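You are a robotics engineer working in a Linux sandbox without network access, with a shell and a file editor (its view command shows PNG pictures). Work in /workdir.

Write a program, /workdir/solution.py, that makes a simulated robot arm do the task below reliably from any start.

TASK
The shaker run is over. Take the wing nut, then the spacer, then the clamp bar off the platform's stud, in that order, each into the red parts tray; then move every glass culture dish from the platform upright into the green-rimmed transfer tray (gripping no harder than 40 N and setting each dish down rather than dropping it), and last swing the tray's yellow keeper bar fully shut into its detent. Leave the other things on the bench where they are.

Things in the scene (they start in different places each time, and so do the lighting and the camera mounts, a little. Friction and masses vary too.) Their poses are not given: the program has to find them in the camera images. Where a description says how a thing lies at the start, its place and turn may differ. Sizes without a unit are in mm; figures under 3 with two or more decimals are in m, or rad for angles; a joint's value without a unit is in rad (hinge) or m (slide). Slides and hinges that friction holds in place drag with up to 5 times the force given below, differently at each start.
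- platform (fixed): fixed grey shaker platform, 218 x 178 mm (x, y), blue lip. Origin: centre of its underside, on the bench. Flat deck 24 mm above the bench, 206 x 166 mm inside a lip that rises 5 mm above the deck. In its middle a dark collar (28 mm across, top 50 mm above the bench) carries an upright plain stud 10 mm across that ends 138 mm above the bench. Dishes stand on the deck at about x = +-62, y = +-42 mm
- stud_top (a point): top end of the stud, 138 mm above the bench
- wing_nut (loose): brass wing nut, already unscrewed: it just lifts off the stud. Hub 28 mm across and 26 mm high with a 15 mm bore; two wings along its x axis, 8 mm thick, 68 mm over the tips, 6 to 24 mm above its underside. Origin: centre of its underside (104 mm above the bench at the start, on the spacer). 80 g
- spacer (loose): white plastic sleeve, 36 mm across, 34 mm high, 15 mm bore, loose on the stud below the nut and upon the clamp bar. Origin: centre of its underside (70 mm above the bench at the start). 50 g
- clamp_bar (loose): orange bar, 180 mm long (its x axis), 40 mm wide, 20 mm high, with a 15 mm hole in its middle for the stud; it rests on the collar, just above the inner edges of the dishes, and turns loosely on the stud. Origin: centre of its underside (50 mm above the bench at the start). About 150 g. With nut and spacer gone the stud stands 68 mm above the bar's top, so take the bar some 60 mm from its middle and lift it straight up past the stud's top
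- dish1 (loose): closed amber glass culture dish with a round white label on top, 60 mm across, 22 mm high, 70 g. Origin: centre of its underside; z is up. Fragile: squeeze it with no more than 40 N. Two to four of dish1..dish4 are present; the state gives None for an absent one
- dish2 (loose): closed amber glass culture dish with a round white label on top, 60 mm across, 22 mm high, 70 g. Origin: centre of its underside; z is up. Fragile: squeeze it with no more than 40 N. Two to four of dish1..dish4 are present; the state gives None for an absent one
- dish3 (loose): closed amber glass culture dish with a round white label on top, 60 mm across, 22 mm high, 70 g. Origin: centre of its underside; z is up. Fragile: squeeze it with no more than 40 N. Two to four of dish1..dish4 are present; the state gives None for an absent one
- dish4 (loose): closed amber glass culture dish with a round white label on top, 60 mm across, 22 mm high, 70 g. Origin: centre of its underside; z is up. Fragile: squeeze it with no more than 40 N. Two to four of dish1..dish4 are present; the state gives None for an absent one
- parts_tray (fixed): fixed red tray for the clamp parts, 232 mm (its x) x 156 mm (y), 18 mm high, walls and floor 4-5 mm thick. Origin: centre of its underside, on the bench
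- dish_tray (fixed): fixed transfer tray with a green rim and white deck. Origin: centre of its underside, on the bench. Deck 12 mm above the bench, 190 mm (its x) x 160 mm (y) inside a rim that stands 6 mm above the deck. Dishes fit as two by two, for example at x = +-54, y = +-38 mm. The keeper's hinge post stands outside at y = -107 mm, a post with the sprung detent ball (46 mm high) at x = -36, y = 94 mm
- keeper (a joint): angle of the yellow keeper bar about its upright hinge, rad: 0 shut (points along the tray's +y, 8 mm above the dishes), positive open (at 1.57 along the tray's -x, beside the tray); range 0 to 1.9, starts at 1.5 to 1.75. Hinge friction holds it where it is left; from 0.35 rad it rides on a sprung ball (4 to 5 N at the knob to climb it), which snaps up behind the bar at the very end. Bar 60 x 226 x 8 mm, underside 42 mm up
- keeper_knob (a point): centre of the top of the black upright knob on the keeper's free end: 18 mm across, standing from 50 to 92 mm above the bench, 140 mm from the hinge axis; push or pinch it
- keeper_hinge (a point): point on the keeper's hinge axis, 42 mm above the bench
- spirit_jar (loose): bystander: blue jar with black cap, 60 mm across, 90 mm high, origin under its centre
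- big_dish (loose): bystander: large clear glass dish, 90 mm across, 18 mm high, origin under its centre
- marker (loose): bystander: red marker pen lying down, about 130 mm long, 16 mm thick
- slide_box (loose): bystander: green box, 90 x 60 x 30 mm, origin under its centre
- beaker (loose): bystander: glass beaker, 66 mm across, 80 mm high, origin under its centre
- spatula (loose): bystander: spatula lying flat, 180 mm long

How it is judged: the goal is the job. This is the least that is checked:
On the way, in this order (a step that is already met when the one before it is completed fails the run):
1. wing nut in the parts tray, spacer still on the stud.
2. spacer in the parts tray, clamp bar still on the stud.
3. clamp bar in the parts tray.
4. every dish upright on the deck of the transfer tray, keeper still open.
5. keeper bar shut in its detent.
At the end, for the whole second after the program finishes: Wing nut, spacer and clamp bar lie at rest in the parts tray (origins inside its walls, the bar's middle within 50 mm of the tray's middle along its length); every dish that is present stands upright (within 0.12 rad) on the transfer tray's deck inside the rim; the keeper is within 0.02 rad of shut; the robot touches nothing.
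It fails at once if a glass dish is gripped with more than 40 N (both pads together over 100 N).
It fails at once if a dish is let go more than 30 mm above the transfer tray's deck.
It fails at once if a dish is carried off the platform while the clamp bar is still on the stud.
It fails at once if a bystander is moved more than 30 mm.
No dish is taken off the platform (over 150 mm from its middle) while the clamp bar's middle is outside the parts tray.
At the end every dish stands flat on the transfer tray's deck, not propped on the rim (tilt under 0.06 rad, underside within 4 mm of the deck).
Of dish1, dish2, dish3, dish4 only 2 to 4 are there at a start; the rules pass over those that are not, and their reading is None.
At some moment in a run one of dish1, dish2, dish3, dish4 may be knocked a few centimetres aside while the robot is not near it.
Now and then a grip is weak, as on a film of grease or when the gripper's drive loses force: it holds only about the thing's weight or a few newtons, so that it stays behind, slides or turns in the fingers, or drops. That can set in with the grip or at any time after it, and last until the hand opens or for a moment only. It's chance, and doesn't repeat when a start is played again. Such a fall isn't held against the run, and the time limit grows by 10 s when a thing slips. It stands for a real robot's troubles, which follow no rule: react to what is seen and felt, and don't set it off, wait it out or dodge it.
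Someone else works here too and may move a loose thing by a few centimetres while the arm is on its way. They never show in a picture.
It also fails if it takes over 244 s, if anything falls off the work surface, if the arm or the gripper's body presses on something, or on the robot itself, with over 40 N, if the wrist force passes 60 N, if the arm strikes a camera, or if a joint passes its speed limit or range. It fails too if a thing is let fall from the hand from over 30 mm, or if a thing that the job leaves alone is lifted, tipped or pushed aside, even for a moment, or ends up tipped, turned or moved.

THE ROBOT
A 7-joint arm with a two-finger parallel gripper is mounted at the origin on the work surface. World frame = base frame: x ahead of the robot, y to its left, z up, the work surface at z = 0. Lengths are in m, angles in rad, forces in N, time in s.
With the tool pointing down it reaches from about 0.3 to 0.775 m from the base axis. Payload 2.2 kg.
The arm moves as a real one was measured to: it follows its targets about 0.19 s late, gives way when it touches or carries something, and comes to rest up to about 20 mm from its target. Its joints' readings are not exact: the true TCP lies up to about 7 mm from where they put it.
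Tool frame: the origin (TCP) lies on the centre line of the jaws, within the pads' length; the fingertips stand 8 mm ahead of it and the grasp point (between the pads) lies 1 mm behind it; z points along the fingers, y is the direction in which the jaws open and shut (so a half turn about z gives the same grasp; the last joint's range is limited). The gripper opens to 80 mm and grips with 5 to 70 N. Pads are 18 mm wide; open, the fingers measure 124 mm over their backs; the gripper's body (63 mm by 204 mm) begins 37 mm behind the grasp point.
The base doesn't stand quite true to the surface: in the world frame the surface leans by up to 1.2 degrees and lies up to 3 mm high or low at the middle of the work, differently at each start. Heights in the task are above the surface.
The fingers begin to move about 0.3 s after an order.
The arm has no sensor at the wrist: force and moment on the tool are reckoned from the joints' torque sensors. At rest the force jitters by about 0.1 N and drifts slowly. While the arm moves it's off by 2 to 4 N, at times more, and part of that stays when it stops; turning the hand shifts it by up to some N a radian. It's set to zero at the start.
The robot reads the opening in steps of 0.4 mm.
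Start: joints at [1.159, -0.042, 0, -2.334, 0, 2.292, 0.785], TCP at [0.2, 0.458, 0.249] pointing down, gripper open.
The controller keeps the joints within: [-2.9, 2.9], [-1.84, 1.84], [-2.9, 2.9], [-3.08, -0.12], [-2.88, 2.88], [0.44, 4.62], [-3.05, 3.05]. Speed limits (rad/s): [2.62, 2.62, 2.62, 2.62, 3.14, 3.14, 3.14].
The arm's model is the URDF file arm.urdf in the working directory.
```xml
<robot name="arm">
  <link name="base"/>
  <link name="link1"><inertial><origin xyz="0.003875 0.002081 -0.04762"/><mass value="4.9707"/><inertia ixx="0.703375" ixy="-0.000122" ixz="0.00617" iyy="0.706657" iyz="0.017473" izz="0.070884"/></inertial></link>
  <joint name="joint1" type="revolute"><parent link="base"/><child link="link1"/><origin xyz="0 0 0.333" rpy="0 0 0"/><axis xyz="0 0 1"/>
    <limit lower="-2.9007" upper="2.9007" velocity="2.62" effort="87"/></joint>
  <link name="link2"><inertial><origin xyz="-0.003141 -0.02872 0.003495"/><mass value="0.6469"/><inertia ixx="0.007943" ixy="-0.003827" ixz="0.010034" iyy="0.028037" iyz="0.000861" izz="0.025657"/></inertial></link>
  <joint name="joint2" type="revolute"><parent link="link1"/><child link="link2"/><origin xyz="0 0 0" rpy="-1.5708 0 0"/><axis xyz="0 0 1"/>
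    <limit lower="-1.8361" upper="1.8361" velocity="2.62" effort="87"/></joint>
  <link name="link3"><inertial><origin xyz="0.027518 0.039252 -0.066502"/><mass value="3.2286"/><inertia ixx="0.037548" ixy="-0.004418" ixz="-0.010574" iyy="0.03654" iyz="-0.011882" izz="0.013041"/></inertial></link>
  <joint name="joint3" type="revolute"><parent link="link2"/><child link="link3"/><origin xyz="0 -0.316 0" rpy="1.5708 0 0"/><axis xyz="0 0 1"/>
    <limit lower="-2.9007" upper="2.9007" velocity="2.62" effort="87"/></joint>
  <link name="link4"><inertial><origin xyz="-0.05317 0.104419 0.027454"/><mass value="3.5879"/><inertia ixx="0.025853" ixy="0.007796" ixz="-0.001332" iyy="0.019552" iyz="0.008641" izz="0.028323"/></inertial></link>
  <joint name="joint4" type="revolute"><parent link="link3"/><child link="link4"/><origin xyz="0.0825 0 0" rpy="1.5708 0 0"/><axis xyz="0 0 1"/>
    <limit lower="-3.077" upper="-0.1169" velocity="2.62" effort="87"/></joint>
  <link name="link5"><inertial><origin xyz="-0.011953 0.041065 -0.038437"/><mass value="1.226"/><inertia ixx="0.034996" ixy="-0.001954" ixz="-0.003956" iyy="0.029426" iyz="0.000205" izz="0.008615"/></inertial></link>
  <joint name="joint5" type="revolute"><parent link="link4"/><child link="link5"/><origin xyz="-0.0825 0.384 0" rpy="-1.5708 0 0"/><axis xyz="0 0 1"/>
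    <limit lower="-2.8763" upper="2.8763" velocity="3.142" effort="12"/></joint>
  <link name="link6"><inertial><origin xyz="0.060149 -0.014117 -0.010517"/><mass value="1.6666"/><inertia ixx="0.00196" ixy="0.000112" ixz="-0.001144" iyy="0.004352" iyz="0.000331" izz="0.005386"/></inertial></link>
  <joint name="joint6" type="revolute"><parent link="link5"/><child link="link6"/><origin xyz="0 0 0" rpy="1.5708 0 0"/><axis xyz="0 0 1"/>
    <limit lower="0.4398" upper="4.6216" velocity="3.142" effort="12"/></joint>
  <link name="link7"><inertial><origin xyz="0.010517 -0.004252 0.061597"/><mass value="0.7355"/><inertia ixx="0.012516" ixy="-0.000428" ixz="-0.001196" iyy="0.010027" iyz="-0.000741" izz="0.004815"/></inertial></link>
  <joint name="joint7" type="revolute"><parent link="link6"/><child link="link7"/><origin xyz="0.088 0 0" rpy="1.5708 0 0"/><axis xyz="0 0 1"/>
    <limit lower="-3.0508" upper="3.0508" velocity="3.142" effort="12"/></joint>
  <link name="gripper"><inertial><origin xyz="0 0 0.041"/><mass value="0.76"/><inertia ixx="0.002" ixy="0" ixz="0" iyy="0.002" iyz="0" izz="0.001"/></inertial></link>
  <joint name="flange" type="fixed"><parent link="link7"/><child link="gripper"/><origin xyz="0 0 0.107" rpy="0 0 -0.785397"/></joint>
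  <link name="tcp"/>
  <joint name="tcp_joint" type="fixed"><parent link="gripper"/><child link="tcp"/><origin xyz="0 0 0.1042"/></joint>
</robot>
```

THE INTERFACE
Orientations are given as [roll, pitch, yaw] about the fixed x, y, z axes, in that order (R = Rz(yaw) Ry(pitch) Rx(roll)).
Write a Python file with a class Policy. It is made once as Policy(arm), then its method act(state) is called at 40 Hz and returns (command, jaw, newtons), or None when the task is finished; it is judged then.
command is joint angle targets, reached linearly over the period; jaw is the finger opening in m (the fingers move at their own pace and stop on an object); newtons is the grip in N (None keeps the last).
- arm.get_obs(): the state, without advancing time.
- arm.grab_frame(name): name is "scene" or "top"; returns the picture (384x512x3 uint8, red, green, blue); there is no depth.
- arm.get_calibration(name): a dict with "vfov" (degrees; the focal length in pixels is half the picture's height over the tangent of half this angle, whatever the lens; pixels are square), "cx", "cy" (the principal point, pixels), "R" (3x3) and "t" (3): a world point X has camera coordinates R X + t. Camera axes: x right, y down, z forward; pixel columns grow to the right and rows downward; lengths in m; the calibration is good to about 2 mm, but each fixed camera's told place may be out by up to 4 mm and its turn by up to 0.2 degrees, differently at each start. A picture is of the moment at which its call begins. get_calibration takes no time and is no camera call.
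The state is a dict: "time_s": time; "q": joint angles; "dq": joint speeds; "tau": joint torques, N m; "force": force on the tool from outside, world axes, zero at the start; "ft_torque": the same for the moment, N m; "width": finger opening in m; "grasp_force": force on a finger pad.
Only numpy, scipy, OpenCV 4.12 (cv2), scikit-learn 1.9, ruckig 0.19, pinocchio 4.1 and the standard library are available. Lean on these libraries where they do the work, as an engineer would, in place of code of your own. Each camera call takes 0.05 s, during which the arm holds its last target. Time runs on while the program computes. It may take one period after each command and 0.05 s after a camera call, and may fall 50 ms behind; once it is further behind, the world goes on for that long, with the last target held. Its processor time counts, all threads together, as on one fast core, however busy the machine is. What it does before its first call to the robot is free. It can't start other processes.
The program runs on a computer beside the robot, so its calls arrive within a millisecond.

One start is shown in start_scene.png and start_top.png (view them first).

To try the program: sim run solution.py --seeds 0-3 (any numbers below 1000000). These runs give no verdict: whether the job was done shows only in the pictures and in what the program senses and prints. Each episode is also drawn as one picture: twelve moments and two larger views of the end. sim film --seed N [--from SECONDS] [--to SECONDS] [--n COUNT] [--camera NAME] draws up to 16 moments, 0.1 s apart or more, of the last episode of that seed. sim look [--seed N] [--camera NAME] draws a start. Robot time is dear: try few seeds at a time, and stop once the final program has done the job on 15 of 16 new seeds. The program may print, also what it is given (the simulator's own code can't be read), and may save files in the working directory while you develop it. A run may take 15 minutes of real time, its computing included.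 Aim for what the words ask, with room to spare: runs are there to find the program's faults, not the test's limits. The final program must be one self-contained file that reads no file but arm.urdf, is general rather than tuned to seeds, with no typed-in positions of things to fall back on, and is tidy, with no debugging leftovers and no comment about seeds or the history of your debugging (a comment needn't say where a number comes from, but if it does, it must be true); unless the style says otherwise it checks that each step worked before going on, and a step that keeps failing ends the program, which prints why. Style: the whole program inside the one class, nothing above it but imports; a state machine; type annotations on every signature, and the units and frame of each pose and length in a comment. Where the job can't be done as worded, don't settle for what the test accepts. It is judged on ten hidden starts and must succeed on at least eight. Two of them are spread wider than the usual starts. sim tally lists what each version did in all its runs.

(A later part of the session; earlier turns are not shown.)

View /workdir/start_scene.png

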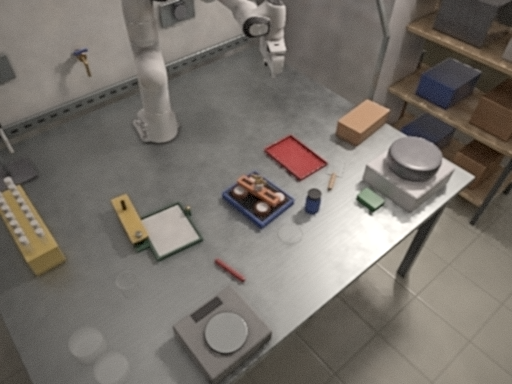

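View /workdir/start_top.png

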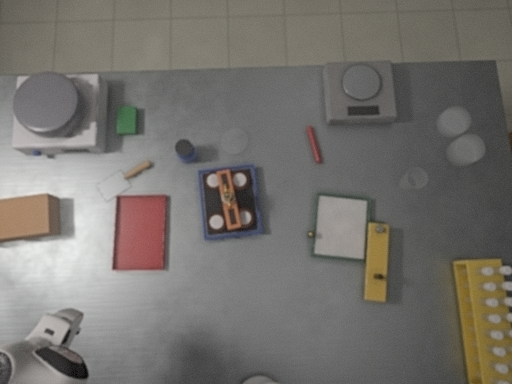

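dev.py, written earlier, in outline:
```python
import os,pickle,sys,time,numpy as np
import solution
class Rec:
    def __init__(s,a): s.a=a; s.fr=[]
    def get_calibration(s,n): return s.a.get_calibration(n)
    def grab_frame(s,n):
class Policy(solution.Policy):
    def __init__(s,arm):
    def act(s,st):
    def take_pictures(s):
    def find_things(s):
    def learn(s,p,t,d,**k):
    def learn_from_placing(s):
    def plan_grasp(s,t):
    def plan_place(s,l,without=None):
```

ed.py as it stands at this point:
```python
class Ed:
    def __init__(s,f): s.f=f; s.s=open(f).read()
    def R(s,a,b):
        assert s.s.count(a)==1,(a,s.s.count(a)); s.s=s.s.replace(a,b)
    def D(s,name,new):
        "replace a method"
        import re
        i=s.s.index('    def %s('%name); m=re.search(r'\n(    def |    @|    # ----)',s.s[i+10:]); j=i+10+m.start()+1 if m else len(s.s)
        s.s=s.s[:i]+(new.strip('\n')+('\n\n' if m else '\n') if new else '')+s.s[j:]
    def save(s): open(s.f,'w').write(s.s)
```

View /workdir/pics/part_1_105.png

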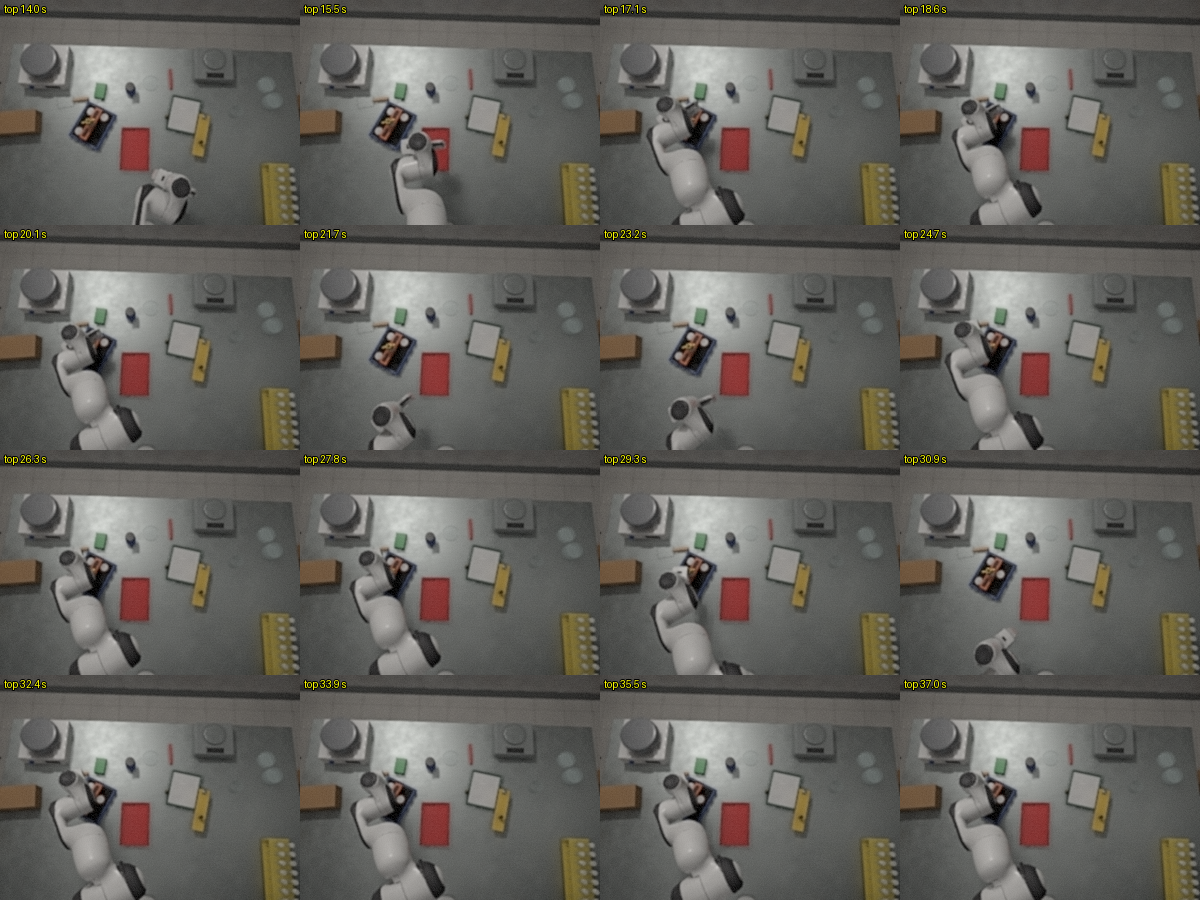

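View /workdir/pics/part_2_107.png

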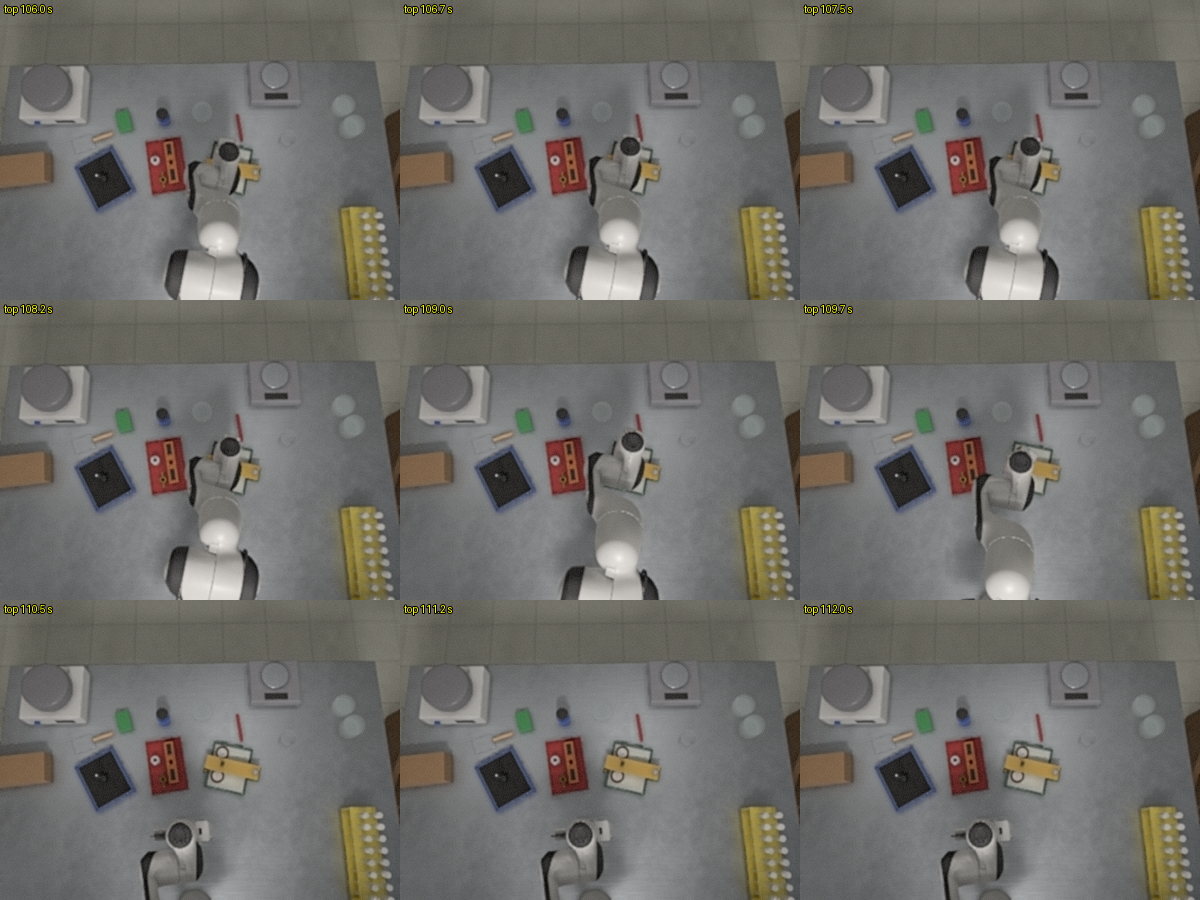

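```bash
cd /workdir && cat tr.py; cat lk.py; cat off2.py; sed -i 's/+(. %s %s.%(getattr(s,.sq.,..),getattr(s,.dq.,..)) if os.path.exists(.verbose2.) else ..)//' dev.py; touch verbose verbose2; cat > dev105.py <<'EOF'
import sys
sys.path.insert(0,'/workdir')
import dev
class Policy(dev.Policy):
    def fetch(s):
        if s.target.kind=='bar':
            s.steps=iter(()); yield s.command()
        return (yield from super().fetch())
EOF
sim run dev105.py --seeds 105; sim run dev.py --seeds 107
```

```text
import sys,pickle,numpy as np
from solution import Policy
np.set_printoptions(precision=1,suppress=True,linewidth=220)
P=Policy(None);L=pickle.load(open(sys.argv[1],'rb'))['log'];a,b,n=map(float,sys.argv[2:5])
for i,l in enumerate(L):
    if a<=l['time_s']<=b and i%n==0: print('%.2f'%l['time_s'],l['ref']*1e3,(P.hand_at(l['q'])-L[max(i-5,0)]['ref'])*1e3,l['force'],l['ft_torque']*100,'%.1f %.1f'%(l['width']*1e3,l['grasp_force']))
import sys
from vu import *
rows=[]
for a in sys.argv[1:]:
    f,ii=a.split(':');D=pickle.load(open('data/r%s.pkl'%f,'rb'))
    for i in ii.split(','):
        l=D['looks'][int(i)];o=rect(avg(l,'top'),D['cams']['top'],.52,.03,.02,.21,.5,.001).copy();cv2.putText(o,'%s %s t=%.0f'%(f,i,l['t']),(5,15),0,.5,(255,255,0));rows.append(o)
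if len(rows)%2: rows.append(rows[0]*0)
cv2.imwrite('a.png',np.vstack([np.hstack(rows[i:i+2]) for i in range(0,len(rows),2)])[...,::-1])
import sys,time
from off import *
def replay(f,only=None,show=True):
    D=pickle.load(open('data/r%s.pkl'%f,'rb'));P=Policy(None);P.cameras=D['cams'];P.sq={}
    for i,l in enumerate(D['looks']):
        if i and only and i not in only: continue
        P.arm=Arm(l);P.state=dict(q=l['q'],time_s=l['t']);P.reference=P.measured();P.stage=l['stage'];P.held=l['held'];P.take_pictures()
        if i==0: P.first_view=P.view;P.hidden_at_first=P.hidden_by_arm();P.find_fixtures();continue
        P.last_at.update(l.get('last_at',{}));t0=time.time();P.sq={};P.find_things();o=[]
        for t in P.things:
            tr=min((('P',P.platform),('R',P.parts_tray),('G',P.dish_tray)),key=lambda a:np.linalg.norm(a[1][:2]-t.pose[:2]))
            p=P.to_own(tr[1],t.pose[:2])*1e3; o.append('%s:%s(%.0f,%.0f,z%.0f%s)%s'%(t.kind[0],tr[0],p[0],p[1],t.base*1e3,'' if t.level else '~','H'*P.is_home(t)))
        if show: print(f,i,P.stage,' '.join(o),'k=%.3f'%P.keeper_angle,getattr(P,'sq',''),getattr(P,'dq',''),'%.2f'%(time.time()-t0))
    return P
if __name__=='__main__':
    for a in sys.argv[1:]:
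        f,*ii=a.split(':'); replay(f,[int(x) for x in ii[0].split(',')] if ii else None)
seed 105: ran (91.93 s, 2.81 s of it while the program computed)
  peaks (forces smoothed over 0.04 s; joint_speed as a share of its limit): {'wrist_N': 13.81, 'joint_speed': 0.55}; upsets: ['dish3 knocked at 29.3 s']
  printed:
    [  5.3 s]   learn [0. 0. 1.] resid 6.0 raw 6.0
    [ 11.2 s]   learn [0. 0. 1.] resid 2.7 raw 7.0
    [ 14.0 s] d:P(-61,-40,z24) d:P(62,-45,z24) d:P(-65,43,z24) b:P(0,0,z50) n:P(0,0,z104) s:P(0,0,z70) k=1.575
    [ 19.3 s]   sc 20.5  grip nut w=46.0 f=34.8 shift [-0.  -0.  -0.1 -0. ]
    [ 19.9 s] nut: gripped 46 mm instead of 27
    [ 22.2 s] d:P(-61,-40,z24) d:P(62,-45,z24) d:P(-65,43,z24) b:P(0,0,z50) n:P(0,0,z104) s:P(0,0,z70) k=1.575
    [ 27.1 s]   sc 20.5  grip nut w=11.9 f=25.2 shift [-1.7  2.3 -0.3  3.6]
    [ 28.2 s] nut: gripped 12 mm instead of 27
    [ 30.4 s] d:P(-61,-40,z24) d:P(62,-45,z24) d:P(-22,43,z24) b:P(0,0,z50) n:P(0,0,z104) s:P(0,0,z70) k=1.575
    [ 34.5 s] nut: the fingers met something 15 mm too high
    [ 36.7 s] d:P(-61,-40,z24) d:P(62,-45,z24) d:P(-22,43,z24) b:P(0,0,z50) n:P(0,0,z104) s:P(0,0,z70) k=1.575
    [ 41.6 s]   sc 19.7  grip nut w=43.1 f=33.3 shift [-0.7  1.2 -0.1  2. ]
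    [ 42.3 s] nut: gripped 43 mm instead of 27
    [ 44.6 s] d:P(-61,-40,z24) d:P(62,-45,z24) d:P(-22,43,z24) b:P(0,0,z50) n:P(0,0,z104) s:P(0,0,z70) k=1.575
    [ 49.9 s]   sc 20.4  grip nut w=11.6 f=25.5 shift [-2.7  3.1 -0.7  3.8]
    [ 51.0 s] nut: gripped 12 mm instead of 27
    [ 53.2 s] d:P(-61,-40,z24) d:P(62,-45,z24) d:P(-22,43,z24) b:P(0,0,z50) n:P(0,0,z104) s:P(0,0,z70) k=1.575
    [ 58.4 s]   sc 18.6  grip nut w=26.8 f=34.0 shift [ 1.3 -1.8 -0.1 -2.1]
    [ 58.4 s]   learn [-0.8  0.6  0. ] resid -2.5 raw -2.2
    [ 66.6 s] d:P(-61,-40,z24) d:P(62,-45,z24) d:P(-22,43,z24) b:P(0,0,z50) s:P(0,0,z70) n:R(-68,32,z4) k=1.575
    [ 70.9 s]   sc 18.6  grip measuring the stud w=9.4 f=39.9 shift [-5.  -6.1 -0.3 -4.1]
    [ 71.7 s]   learn [0.6 0.8 0. ] resid -7.6 raw -7.5
    [ 74.4 s]   sc 18.6  grip measuring the stud w=9.4 f=40.0 shift [ 1.7 -2.   0.2 -5. ]
    [ 75.2 s]   learn [-0.8  0.6  0. ] resid -3.1 raw -4.9
    [ 78.3 s]   learn [0. 0. 1.] resid 0.6 raw 7.0
    [ 81.7 s]   sc -1.3  grip spacer w=35.1 f=35.0 shift [0.  0.  0.1 0.1]
    [ 89.9 s] d:P(-61,-40,z24) d:P(62,-45,z24) d:P(-22,43,z24) b:P(0,0,z50) n:R(-68,33,z4) s:R(27,42,z4) k=1.575
    [ 89.9 s]   placed miss [ 1.6 -0.2]
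    [ 89.9 s]   learn [1. 0. 0.] resid -1.7 raw -2.1
    [ 89.9 s]   learn [0. 1. 0.] resid 0.3 raw -7.1
    data/r22548435.pkl skew [-1.4  1.8  2.9 -6.4 -1.5 -6.5  6.3  5.7  1.1]
seed 105 drawn, picture: /workdir/pics/film_55_105.png
1 run
seed 107: ran (112.99 s, 4.42 s of it while the program computed)
  peaks (forces smoothed over 0.04 s; joint_speed as a share of its limit): {'wrist_N': 23.81, 'joint_speed': 0.61}; upsets: ['dish3 knocked at 44.9 s']
  printed:
    [  5.8 s]   learn [0. 0. 1.] resid 2.1 raw 2.1
    [ 10.8 s]   learn [0. 0. 1.] resid 2.7 raw 4.3
    [ 13.5 s] d:P(58,40,z24) d:P(60,-43,z24) b:P(0,0,z50) n:P(0,0,z104) s:P(0,0,z70) k=1.544
    [ 17.9 s]   sc 20.2  grip nut w=26.4 f=35.0 shift [ 1.6 -0.5  0.  -2. ]
    [ 17.9 s]   learn [-1.  -0.1  0. ] resid -1.6 raw -1.6
    [ 26.2 s] d:P(58,39,z24) d:P(60,-43,z24) b:P(0,0,z50) s:P(0,0,z70) n:R(-62,23,z4) k=1.545
    [ 31.2 s]   sc 20.2  grip measuring the stud w=9.4 f=40.0 shift [-1.2  4.8  0.1  6.3]
    [ 32.0 s]   learn [-0.1  1.   0. ] resid 5.1 raw 6.2
    [ 34.7 s]   sc 20.2  grip measuring the stud w=9.4 f=40.0 shift [ 2.7  0.5 -0.  -3.1]
    [ 35.5 s]   learn [-1.  -0.1  0. ] resid -2.8 raw -4.2
    [ 38.4 s]   learn [0. 0. 1.] resid 2.2 raw 2.2
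    [ 41.9 s]   sc -1.2  grip spacer w=35.5 f=35.0 shift [0.1 0.1 0.1 0.1]
    [ 50.5 s] d:P(66,-31,z24) d:P(58,39,z24) b:P(0,0,z50) n:R(-62,22,z4) s:R(24,43,z4) k=1.544
    [ 50.5 s]   placed miss [-1.7  0.6]
    [ 50.5 s]   learn [1. 0. 0.] resid 1.9 raw 3.7
    [ 50.5 s]   learn [0. 1. 0.] resid -0.6 raw 4.6
    [ 56.0 s]   sc 6.8  grip bar w=39.5 f=69.9 shift [-0.  -0.  -0.1  0.1]
    [ 65.7 s] d:P(65,-31,z24) d:P(58,39,z24) n:R(-63,23,z4) s:R(24,43,z4) b:R(8,-21,z4) k=1.545
    [ 71.7 s]   sc 12.8  grip dish 1 w=59.4 f=28.0 shift [-0.1 -0.  -0.2  0. ]
    [ 81.1 s] d:G(-48,40,z12) d:P(58,39,z24) n:R(-63,23,z4) s:R(24,43,z4) b:R(9,-21,z4) k=1.544
    [ 81.1 s]   placed miss [ 1.2 -0. ]
    [ 81.1 s]   learn [1. 0. 0.] resid -1.2 raw 2.0
    [ 81.1 s]   learn [0. 1. 0.] resid 0.1 raw 3.6
    [ 87.2 s]   sc 12.9  grip dish 2 w=59.4 f=28.0 shift [-0.1 -0.  -0.2  0. ]
    [ 96.7 s] d:G(-48,40,z12) d:G(53,42,z12) n:R(-63,23,z4) s:R(24,43,z4) b:R(9,-20,z4) k=1.544
    [ 96.7 s]   placed miss [1.3 2.3]
    [ 96.7 s]   learn [1. 0. 0.] resid -1.3 raw 1.3
    [ 96.7 s]   learn [0. 1. 0.] resid -2.2 raw 1.2
    [102.8 s]   sc 12.9  grip shutting the keeper w=17.4 f=40.0 shift [ 0.1 -0.  -0.  -0. ]
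    [110.9 s] n:R(-63,23,z4) s:R(24,43,z4) b:R(9,-21,z4) k=0.017
    [110.9 s] done: 2 dishes moved, keeper at 0.017 rad
    data/r22559065.pkl skew [ 1.8  1.   1.3  3.4 -2.4  7.2  3.7 -7.9 -4.7]
seed 107 drawn, picture: /workdir/pics/film_56_107.png
1 run
```

```bash
cd /workdir && cat vu.py off.py | head -60; cat > nu.py <<'EOF'
import sys,pickle
from off import *
from vu import *
D=pickle.load(open('data/r%s.pkl'%sys.argv[1],'rb'));P=Policy(None);P.cameras=D['cams'];rows=[]
for i,l in enumerate(D['looks'][:7]):
    P.arm=Arm(l);P.state=dict(q=l['q'],time_s=l['t']);P.reference=P.measured();P.take_pictures()
    if i==0: P.first_view=P.view;P.hidden_at_first=P.hidden_by_arm();P.find_fixtures()
    n=P.find_on_stud('nut',True)
    w=P.platform[:2]+np.moveaxis(np.mgrid[-110:110,-110:110],0,-1)*.0005
    im=np.mean(l['top'],axis=0).astype(np.float32)
    a=np.dstack([P.sample(im[...,c].copy(),w,.127) for c in range(3)]).clip(0,255).astype(np.uint8)
    b=np.dstack([(P.sample(P.view['brass'],w,.127)*255).astype(np.uint8)]*3)
    d=abs(P.distance(P.KINDS['nut'].shape,P.to_own(n.pose,w)))<.0003;b[d]=(255,0,0)
    rows.append(np.vstack([a,b]));print(i,n.pose, [t.pose for t in l.get('things',[]) if t.kind=='nut'])
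cv2.imwrite('a.png',np.hstack(rows)[...,::-1])
for l in D['log'][::40]:
    if 17<l['time_s']<60: print('%.0f'%l['time_s'],l['ref'].round(3),l['width'])
EOF
python3 nu.py 22548435
```

View /workdir/a.png

```text
import pickle,cv2,numpy as np,sys
def load(i): return pickle.load(open('data/p%03d.pkl'%i,'rb'))
def proj(k,P):
    f=192/np.tan(np.radians(k['vfov'])/2)
    c=P@k['R'].T+k['t']
    return np.stack([f*c[...,0]/c[...,2]+k['cx'],f*c[...,1]/c[...,2]+k['cy']],-1)
def rect(im,k,cx,cy,z,hx,hy,res):
    xs=cx+np.arange(hx,-hx,-res); ys=cy+np.arange(hy,-hy,-res)
    X,Y=np.meshgrid(xs,ys,indexing='ij')
    uv=proj(k,np.stack([X,Y,X*0+z],-1)).astype(np.float32)
    return cv2.remap(im,uv[...,0],uv[...,1],cv2.INTER_CUBIC)
def avg(d,c): return np.mean(d[c],0).astype(np.uint8)
from solution import Policy
from vu import *
import time
np.set_printoptions(precision=3,suppress=True,linewidth=220)
class Arm:
    def __init__(s,d): s.d=d;s.i=0
    def grab_frame(s,c): s.i+=1; return s.d[c][s.i%len(s.d[c])]
def mk(d):
    P=Policy(Arm(d));P.cameras={c:d[c+'_cal'] for c in('top','scene')};return P
if __name__=='__main__':
  for i in range(24):
    P=mk(load(i));t=time.time();P.take_pictures();P.first_view=P.view;P.find_fixtures();t1=time.time();P.find_things();t2=time.time()
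    print(i,P.platform,P.parts_tray,P.dish_tray,np.array(P.qualities),'%.2f'%P.keeper_angle,P.jar,P.sq,P.dq[:6],[t.kind[0] for t in P.things],'%.2f %.2f'%(t1-t,t2-t1))
0 [0.562 0.32  1.978] []
1 [0.562 0.32  0.614] [array([0.562, 0.32 , 0.614])]
2 [0.562 0.32  1.892] [array([0.562, 0.32 , 1.892])]
3 [0.562 0.32  0.56 ] [array([0.562, 0.32 , 0.56 ])]
4 [0.562 0.32  0.725] [array([0.562, 0.32 , 0.725])]
5 [0.562 0.32  1.957] [array([0.562, 0.32 , 1.957])]
6 [0.562 0.32  0.583] [array([0.562, 0.32 , 0.583])]
17 [0.562 0.321 0.176 3.756] 0.062988
18 [0.562 0.32  0.133 3.756] 0.062988
19 [0.562 0.32  0.126 3.756] 0.045974
20 [0.562 0.321 0.139 3.755] 0.062988
21 [0.423 0.279 0.176 3.828] 0.062988
22 [0.209 0.216 0.175 3.942] 0.062988
24 [0.365 0.266 0.175 3.028] 0.062988
25 [0.557 0.328 0.176 1.903] 0.062988
26 [0.559 0.328 0.138 1.892] 0.062988
27 [0.559 0.328 0.126 1.892] 0.037286
28 [0.557 0.331 0.125 1.895] 0.020272000000000002
29 [0.557 0.331 0.17  1.895] 0.062988
30 [0.347 0.261 0.175 1.235] 0.062988
31 [0.213 0.217 0.175 0.797] 0.062988
32 [0.529 0.309 0.176 0.578] 0.062988
33 [0.555 0.316 0.176 0.56 ] 0.062988
34 [0.555 0.316 0.148 0.56 ] 0.062988
35 [0.557 0.317 0.176 0.56 ] 0.062988
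36 [0.281 0.237 0.175 0.75 ] 0.062988
37 [0.251 0.228 0.175 0.803] 0.062988
38 [0.56  0.32  0.176 0.825] 0.062988
39 [0.562 0.321 0.176 0.825] 0.062988
40 [0.562 0.32  0.137 0.825] 0.062988
41 [0.562 0.32  0.126 0.825] 0.043078000000000005
42 [0.561 0.322 0.127 0.827] 0.062988
43 [0.468 0.294 0.176 0.82 ] 0.062988
44 [0.209 0.216 0.175 0.8  ] 0.062988
46 [0.419 0.283 0.175 1.496] 0.062988
47 [0.559 0.328 0.176 1.957] 0.062988
48 [0.559 0.328 0.166 1.957] 0.062988
49 [0.559 0.328 0.126 1.957] 0.062988
50 [0.559 0.328 0.126 1.957] 0.011584
51 [0.556 0.331 0.125 1.961] 0.061902000000000006
52 [0.533 0.323 0.176 1.884] 0.062988
53 [0.216 0.218 0.175 0.823] 0.062988
54 [0.348 0.255 0.175 0.833] 0.062988
55 [0.556 0.314 0.176 0.883] 0.062988
56 [0.556 0.314 0.175 0.883] 0.062988
57 [0.557 0.314 0.126 0.883] 0.062988
58 [0.557 0.314 0.126 0.883] 0.026788000000000003
59 [0.558 0.312 0.174 0.882] 0.026788000000000003
```

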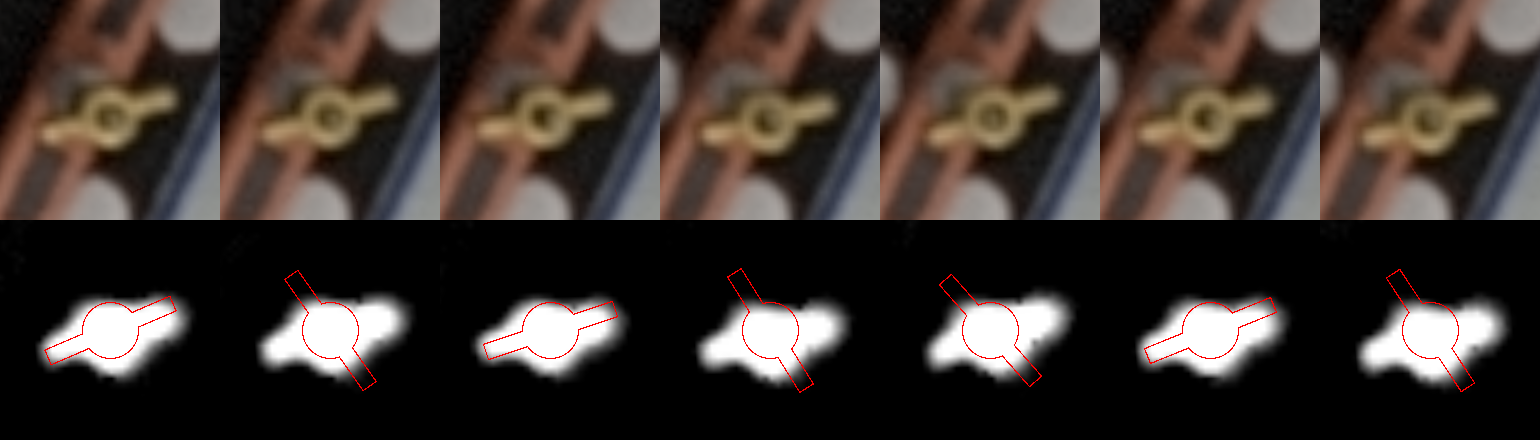

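```bash
cd /workdir && cat > e10.py <<'EOF'
from ed import Ed
e=Ed('solution.py')
e.R('''        outline = (self.view[colour], kind.shape, kind.seat + kind.height - 0.003, (0.01, 0.008))
        yaws = [0.0] if name == "spacer" else np.arange(40) * np.pi / 40
        rough = max((np.r_[self.platform[:2], yaw] for yaw in yaws),
                    key=lambda pose: self.fit(*outline, pose, refine=False)[1])
        pose, quality = self.fit(*outline, rough)
''','''        z, bands = kind.seat + kind.height - 0.003, (0.01, 0.008)
        points = self.GRID[self.within(self.platform, (kind.shape[0][0] + 0.012,) * 3)]
        values = self.sample(self.view[colour], points, z)
        poses = [np.r_[self.platform[:2], yaw] for yaw in np.arange(40) * np.pi / 40]
        scores = [values @ self.stencil(kind.shape, self.to_own(pose, points), bands) for pose in poses]
        pose, quality = self.fit(self.view[colour], kind.shape, z, bands, poses[np.argmax(scores)])
''')
e.save()
EOF
python3 e10.py; cat > nu2.py <<'EOF'
import sys,pickle,glob
from off import *
import solution_prev
def sets():
    for i in range(24): d=load(i); yield 'p%d'%i,{c:d[c+'_cal'] for c in('top','scene')},[d]
    for f in sorted(glob.glob('data/r*.pkl')):
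        D=pickle.load(open(f,'rb'))
        if D.get('looks') and 'scene' in D['looks'][0]: yield f[5:-4],D['cams'],[l for l in D['looks'] if l.get('stage',0)==0][:7]
tiles=[]
for name,cams,ls in sets():
    P=Policy(None);P.cameras=cams;O=solution_prev.Policy(None);O.cameras=cams;o=[]
    for i,l in enumerate(ls):
        P.arm=Arm(l)
        try: P.take_pictures()
        except Exception as e: print(name,e);break
        if i==0: P.first_view=P.view;P.find_fixtures()
        O.view=P.view;O.platform=P.platform
        n,b=P.find_on_stud('nut',True),P.find_on_stud('bar',True)
        o.append('n%.2f/%.2f b%.2f/%.2f %s'%(n.pose[2],O.find_on_stud('nut',True).pose[2],b.pose[2],O.find_on_stud('bar',True).pose[2],''.join(k[0] if P.find_on_stud(k,False) else '-' for k in P.PARTS)+'/'+''.join(k[0] if O.find_on_stud(k,False) else '-' for k in P.PARTS)))
        if i==0 and (name[0]=='p' or name>'r225'):
            w=P.platform[:2]+np.moveaxis(np.mgrid[-100:100,-100:100],0,-1)*.0006
            im=np.mean(l['top'],axis=0).astype(np.float32)
            a=np.dstack([P.sample(im[...,c].copy(),w,.127) for c in range(3)]).clip(0,255).astype(np.uint8)
            a[abs(P.distance(P.KINDS['nut'].shape,P.to_own(n.pose,w)))<.0003]=(0,255,255);tiles.append(a)
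    print(name,' | '.join(o))
while len(tiles)%7: tiles.append(tiles[0]*0)
cv2.imwrite('a.png',np.vstack([np.hstack(tiles[i:i+7]) for i in range(0,len(tiles),7)])[...,::-1])
EOF
python3 nu2.py; python3 tr.py data/r22559065.pkl 104.5 109.5 4
```

View /workdir/a.png

```text
p0 n2.72/2.72 b3.08/3.08 n-b/n-b
p1 n0.50/0.50 b2.92/2.92 n-b/n-b
p2 n1.17/1.17 b3.09/3.09 n-b/n-b
p3 n3.14/-0.01 b2.90/2.90 n-b/n-b
p4 n2.69/2.69 b2.81/2.81 n-b/n-b
p5 n1.66/1.66 b0.39/0.39 n-b/n-b
p6 n0.04/0.04 b2.99/2.99 n-b/n-b
p7 n2.86/2.86 b2.88/2.88 nsb/nsb
p8 n1.54/1.54 b0.32/0.32 n-b/n-b
p9 n1.88/1.88 b2.85/2.85 n-b/n-b
p10 n2.66/2.66 b0.12/0.12 n-b/n-b
p11 n0.09/0.09 b2.91/2.91 n-b/n-b
p12 n1.50/1.50 b0.21/0.21 n-b/n-b
p13 n1.23/1.23 b2.81/2.81 n-b/n-b
p14 n2.24/2.24 b0.53/0.53 n-b/n-b
p15 n2.87/2.87 b0.02/0.02 nsb/nsb
p16 n0.47/0.47 b2.69/2.69 n-b/n-b
p17 n0.96/0.96 b0.02/0.02 n-b/n-b
p18 n2.12/2.12 b0.14/0.14 n-b/n-b
p19 n2.89/2.89 b2.79/2.79 n-b/n-b
p20 n0.49/0.49 b0.02/0.02 n-b/n-b
p21 n-0.06/-0.06 b3.07/3.07 n-b/n-b
p22 n0.04/0.04 b0.20/0.20 n-b/n-b
p23 n1.15/1.15 b2.67/2.67 n-b/n-b
r22299000 n0.49/0.49 b2.92/2.92 n-b/n-b | n0.49/0.50 b2.92/2.92 n-b/n-b | n1.44/1.66 b2.92/2.92 -sb/-sb
r22326065 n1.10/1.11 b3.09/3.09 n-b/n-b | n1.23/1.23 b3.09/3.09 n-b/n-b | n2.27/2.08 b3.09/3.09 -sb/-sb
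r22326811 n0.49/0.49 b2.92/2.92 n-b/n-b | n0.49/0.49 b2.92/2.92 n-b/n-b | n1.65/1.60 b2.92/2.92 -sb/-sb
r22355098 n0.04/0.04 b2.99/2.99 n-b/n-b | n0.01/0.01 b2.99/2.99 n-b/n-b | n-0.01/-0.01 b2.98/2.98 n-b/n-b | n2.05/2.05 b2.98/2.98 -sb/-sb
r22357636 n1.65/1.65 b0.39/0.39 n-b/n-b | n1.66/1.66 b0.39/0.39 n-b/n-b | n2.50/0.71 b0.39/0.39 -sb/-sb
r22358381 n2.70/2.70 b2.81/2.81 n-b/n-b | n2.69/2.69 b2.82/2.82 n-b/n-b | n2.24/2.23 b2.81/2.81 -sb/-sb | n2.24/2.21 b2.81/2.81 -sb/-sb
r22362345 n3.13/-0.01 b2.90/2.90 n-b/n-b | n3.15/0.00 b2.90/2.90 n-b/n-b | n1.75/1.75 b2.90/2.90 -sb/-sb | n1.98/1.98 b2.91/2.91 -sb/-sb
r22387707 n0.04/0.04 b2.99/2.99 n-b/n-b | n0.01/0.01 b2.99/2.99 n-b/n-b | n2.07/2.69 b2.92/2.92 -sb/-sb
r22398380 n3.13/-0.01 b2.90/2.90 n-b/n-b | n3.14/-0.01 b2.90/2.90 n-b/n-b | n1.89/1.89 b2.91/2.91 -sb/-sb | n1.92/1.84 b2.91/2.91 -sb/-sb
r22399901 n1.65/1.65 b0.39/0.39 n-b/n-b | n1.66/1.66 b0.39/0.39 n-b/n-b | n1.89/1.83 b0.39/0.39 n-b/n-b | n1.75/1.75 b0.39/0.39 n-b/n-b | n2.54/0.68 b0.39/0.39 -sb/-sb
r22401567 n2.70/2.70 b2.81/2.81 n-b/n-b | n2.69/2.69 b2.82/2.82 n-b/n-b | n2.09/2.09 b2.81/2.81 -sb/-sb | n1.30/2.04 b2.81/2.81 -sb/-sb
r22416875 n1.53/1.53 b0.32/0.32 n-b/n-b | n1.56/1.56 b0.32/0.32 n-b/n-b | n0.74/0.75 b0.32/0.32 -sb/-sb
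r22417693 n0.04/0.04 b2.99/2.99 n-b/n-b | n0.01/0.01 b2.99/2.99 n-b/n-b | n1.86/2.41 b2.98/2.98 -sb/-sb
r22418690 n2.86/2.86 b2.88/2.88 nsb/nsb | n2.88/2.88 b2.87/2.87 nsb/nsb | n1.96/2.96 b2.88/2.88 -sb/-sb
r22421017 n1.88/1.88 b2.85/2.85 n-b/n-b | n1.88/1.88 b2.84/2.84 n-b/n-b | n0.18/1.72 b2.84/2.84 -sb/-sb
r22434165 n0.08/0.08 b2.91/2.91 n-b/n-b | n0.09/0.09 b2.91/2.91 n-b/n-b | n2.02/0.56 b2.91/2.91 -sb/-sb
r22434191 n2.66/2.66 b0.12/0.12 n-b/n-b | n2.66/2.66 b0.12/0.12 n-b/n-b | n1.65/1.65 b0.12/0.12 -sb/-sb
r22461499 n1.48/1.48 b0.20/0.20 n-b/n-b | n1.50/1.50 b0.20/0.20 n-b/n-b | n0.75/2.85 b0.20/0.20 -sb/-sb
r22462093 n2.24/2.24 b0.53/0.53 n-b/n-b | n2.24/2.24 b0.53/0.53 n-b/n-b | n1.71/1.50 b0.53/0.53 -sb/-sb
r22463869 n0.46/0.46 b2.68/2.68 n-b/n-b | n0.46/0.46 b2.69/2.69 n-b/n-b | n0.36/0.29 b2.68/2.68 -sb/-sb
r22464008 n1.23/1.23 b2.81/2.81 n-b/n-b | n1.24/1.24 b2.81/2.81 n-b/n-b | n0.57/0.57 b2.81/2.81 -sb/-sb
r22548435 n1.98/1.98 b2.69/2.69 n-b/n-b | n1.99/0.61 b2.69/2.69 n-b/n-b | n1.89/1.89 b2.70/2.70 n-b/n-b | n1.93/0.56 b2.69/2.69 n-b/n-b | n2.04/0.73 b2.69/2.69 n-b/n-b | n1.96/1.96 b2.69/2.69 n-b/n-b | n1.97/0.58 b2.69/2.69 n-b/n-b
r22559065 n1.68/1.68 b0.46/0.46 n-b/n-b | n1.71/1.71 b0.46/0.46 n-b/n-b | n1.57/1.97 b0.46/0.46 -sb/-sb
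104.53 [ 473.7 -125.8   78.5 1981. ] [  2.2   1.1   0.4 -14.1] [2.3 4.1 0.1] [-41.6  29.9 135.3] 17.4 39.9
104.63 [ 481.5 -122.7   78.5 1921. ] [  2.3   1.    0.5 -14.1] [2.1 4.  0.3] [-42.2  21.5 130.6] 17.4 39.9
104.73 [ 489.4 -120.1   78.4 1861. ] [  2.4   0.9   0.5 -14.2] [3.4 3.4 0.1] [-30.6  38.9 135.7] 17.4 39.9
104.83 [ 497.5 -118.    78.3 1801. ] [  2.5   0.8   0.6 -14.2] [ 2.3  3.6 -0.9] [-17.8  45.  122.9] 17.4 39.9
104.93 [ 505.8 -116.3   78.2 1741. ] [  2.6   0.6   0.6 -14.2] [1.3 2.5 0.4] [-26.7  10.5  80.2] 17.4 39.9
105.03 [ 514.1 -115.1   78.2 1681. ] [  2.7   0.5   0.7 -14.2] [1.1 3.5 0.6] [-36.7   2.7  95.5] 17.4 39.9
105.13 [ 522.4 -114.5   78.1 1621.1] [  2.8   0.3   0.8 -14.3] [-2.1  2.9  5.8] [-87.5  66.7 111.3] 17.4 39.9
105.23 [ 529.9 -114.3   78.  1567.5] [  1.9   0.1   0.9 -12.4] [1.8 2.7 1.7] [-24.   -4.4  97.8] 17.4 39.9
105.33 [ 534.9 -114.5   78.  1531.9] [  2.1   0.1   0.9 -10.9] [1.3 2.4 0.5] [-33.    7.1  82.5] 17.4 39.9
105.43 [ 537.1 -114.6   78.  1516.2] [ 1.9 -0.   1.  -9. ] [1.4 2.6 1.4] [-30.9  -6.6  75.1] 17.4 39.9
105.53 [ 537.3 -114.6   78.  1514.2] [ 1.2 -0.1  1.  -4.2] [2.3 2.9 2.4] [-32.3 -16.7  87.3] 17.4 39.9
105.63 [ 537.7 -114.6   78.  1511.6] [ 0.7 -0.   1.  -0.8] [2.2 3.  2.3] [-28.3 -20.4  88.4] 17.4 39.9
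105.73 [ 540.  -114.8   78.  1495.1] [ 0.7 -0.   1.   0. ] [1.4 3.1 3.1] [-31.  -11.8  85.9] 17.4 39.9
105.83 [ 543.4 -115.1   77.9 1470.5] [0.5 0.  1.  0. ] [1.  2.9 2.1] [-29.   -4.9  84.1] 17.4 39.9
105.93 [ 546.9 -115.5   77.9 1445.5] [ 0.8 -0.   1.  -2.4] [2.3 2.4 2.3] [-29.6  -5.   96.1] 17.4 39.9
106.03 [ 550.4 -116.    77.9 1420.5] [ 1.3 -0.1  1.1 -4.9] [1.5 3.8 2.2] [-26.5  -3.6  96.3] 17.4 39.9
106.13 [ 553.8 -116.6   77.9 1395.5] [ 1.5 -0.2  1.1 -5.9] [1.6 5.2 2.2] [-31.4  -3.8 112.1] 17.4 40.0
106.23 [ 557.2 -117.2   77.8 1370.5] [ 1.5 -0.2  1.1 -5.8] [1.1 4.3 3. ] [-40.1 -19.7  85.2] 17.4 40.0
106.33 [ 560.6 -118.    77.8 1345.5] [ 1.4 -0.2  1.1 -5.5] [1.7 4.2 2.4] [-18.1  -7.7  94.8] 17.4 40.0
106.43 [ 564.  -118.8   77.8 1320.5] [ 1.5 -0.2  1.2 -5.5] [2.2 3.8 1.1] [-19.6 -10.5  94.8] 17.4 40.0
106.53 [ 567.4 -119.7   77.8 1295.5] [ 0.7  0.   1.1 -5.8] [-4.5  2.   6.4] [-41.  116.3  96.3] 17.4 40.1
106.63 [ 570.8 -120.7   77.7 1270.5] [-2.7  0.7  1.1  0.7] [-4.8  1.   4.1] [-17.4 109.6 104.3] 17.4 40.2
106.73 [ 574.1 -121.8   77.7 1245.5] [-6.   1.5  1.1  4.9] [-7.8  2.2  5.4] [  7.4 172.4 105.6] 17.4 40.2
106.83 [ 577.  -123.    77.7 1223.1] [-9.2  2.3  1.   4. ] [-11.9   3.5   7.6] [ 31.1 260.1 103.9] 17.4 40.2
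106.93 [ 578.1 -123.5   77.7 1214.6] [-12.2   3.2   1.    1.7] [-13.6   4.3   9.8] [ 48.6 339.4 135. ] 17.4 40.1
107.03 [ 578.  -123.7   77.7 1214.2] [-13.8   3.8   1.    2.7] [-13.3   4.6   9.7] [ 41.8 340.7 142.3] 17.4 40.0
107.13 [ 578.  -123.8   77.7 1214.2] [-13.9   4.    1.    3.6] [-14.6   5.3  10.6] [ 58.1 365.2 139.6] 17.4 40.0
107.23 [ 578.  -123.9   77.7 1214.2] [-13.8   4.1   1.    3.6] [-15.    5.7  10.9] [ 64.6 374.4 141.6] 17.4 40.0
107.33 [ 577.9 -124.    77.7 1214.2] [-13.8   4.2   1.    3.5] [-15.5   6.   11.3] [ 71.3 384.9 138.6] 17.4 40.0
107.43 [ 577.9 -124.    77.7 1214.2] [-13.7   4.2   1.    3.5] [-16.1   6.4  11.7] [ 80.6 396.2 138.4] 17.4 40.0
107.53 [ 564.2 -119.7   78.6 1217.7] [-13.7   4.2   1.    3.5] [-16.7   6.8  12.1] [ 88.7 406.8 137.2] 17.4 40.0
107.63 [ 564.2 -119.7   78.6 1217.7] [-13.6   4.3   1.    3.6] [-16.6   7.1  12.2] [ 88.6 408.4 135.8] 17.4 40.0
107.73 [ 564.2 -119.7   78.6 1217.7] [-0.6  0.2  0.1  4.1] [-1.5  2.5  3.1] [ 11.3  82.1 118.9] 17.4 39.9
107.83 [ 564.2 -119.7   78.6 1217.7] [-0.6  0.2  0.1  5. ] [-0.9  2.5  1.5] [ 14.2  78.1 118.4] 17.4 39.9
107.93 [ 564.2 -119.7   78.6 1217.7] [-0.6  0.2  0.1  5.1] [-1.   2.5  1.5] [ 12.4  78.4 117. ] 17.4 39.9
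108.03 [ 564.2 -119.7   78.6 1217.7] [-0.6  0.2  0.1  5.2] [-1.1  2.4  1.5] [ 12.5  78.  115.5] 17.4 39.9
108.13 [ 564.2 -119.7   78.6 1217.7] [ 0.3 -0.1  0.5  5.1] [1.8 0.8 0.8] [-27.1   3.   48.4] 23.5 0.0
108.23 [ 564.2 -119.7   78.6 1217.7] [ 1.  -0.2  0.8  5.1] [2.  1.3 0.6] [-25.8  11.4  62.9] 32.9 0.0
108.33 [ 564.2 -119.7   78.6 1217.7] [ 1.3 -0.3  0.9  5. ] [2.1 1.1 0.7] [-26.6  10.9  62.6] 43.1 0.0
108.43 [ 564.2 -119.7   78.6 1217.7] [ 1.3 -0.3  0.9  5.1] [2.  1.  0.6] [-27.   11.9  61.8] 49.2 0.0
108.53 [ 564.2 -119.7   78.6 1217.7] [ 1.3 -0.3  0.9  5.1] [2.  1.  0.6] [-25.8  13.   64.1] 50.0 0.0
108.63 [ 565.6 -120.    80.9 1222.8] [ 1.3 -0.3  0.9  5. ] [2.1 0.9 0.6] [-24.4  12.7  63.8] 50.0 0.0
108.73 [ 565.7 -120.    89.7 1222.8] [ 1.6 -0.3  0.7 -0. ] [ 2.5  0.7 -0.9] [-10.2  13.5  65.3] 50.0 0.0
108.83 [ 565.8 -119.9  107.1 1222.8] [ 2.8 -0.6  2.4 -0. ] [ 2.9  0.4 -2.4] [14.8 31.3 78.7] 50.0 0.0
108.93 [ 566.  -119.8  127.1 1222.8] [ 2.6 -0.7  4.4 -0. ] [ 3.9  1.  -1.3] [ 10.8  42.7 112.8] 50.0 0.0
109.03 [ 566.1 -119.7  147.  1222.8] [ 1.7 -0.6  6.  -0. ] [3.9 1.3 0. ] [-10.9  33.2 109.8] 50.0 0.0
109.13 [ 566.2 -119.7  164.2 1222.8] [ 0.7 -0.5  6.4 -0.1] [ 1.7  1.8 -0. ] [-6.7 21.1 61.1] 50.0 0.0
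109.23 [ 566.3 -119.6  172.6 1222.8] [-0.4 -0.4  4.9 -0.1] [ 2.3  1.5 -0.4] [36.8 39.2 75.3] 50.0 0.0
109.33 [ 566.3 -119.6  173.8 1222.8] [-1.  -0.3  1.8 -0.1] [ 2.6  1.5 -0.5] [36.5 41.6 81.4] 50.0 0.0
109.43 [ 565.  -118.9  173.8 1217.4] [-1.2 -0.3 -0.8 -0.1] [ 2.9  1.1 -1.3] [18.9 35.2 84.8] 50.0 0.0
```

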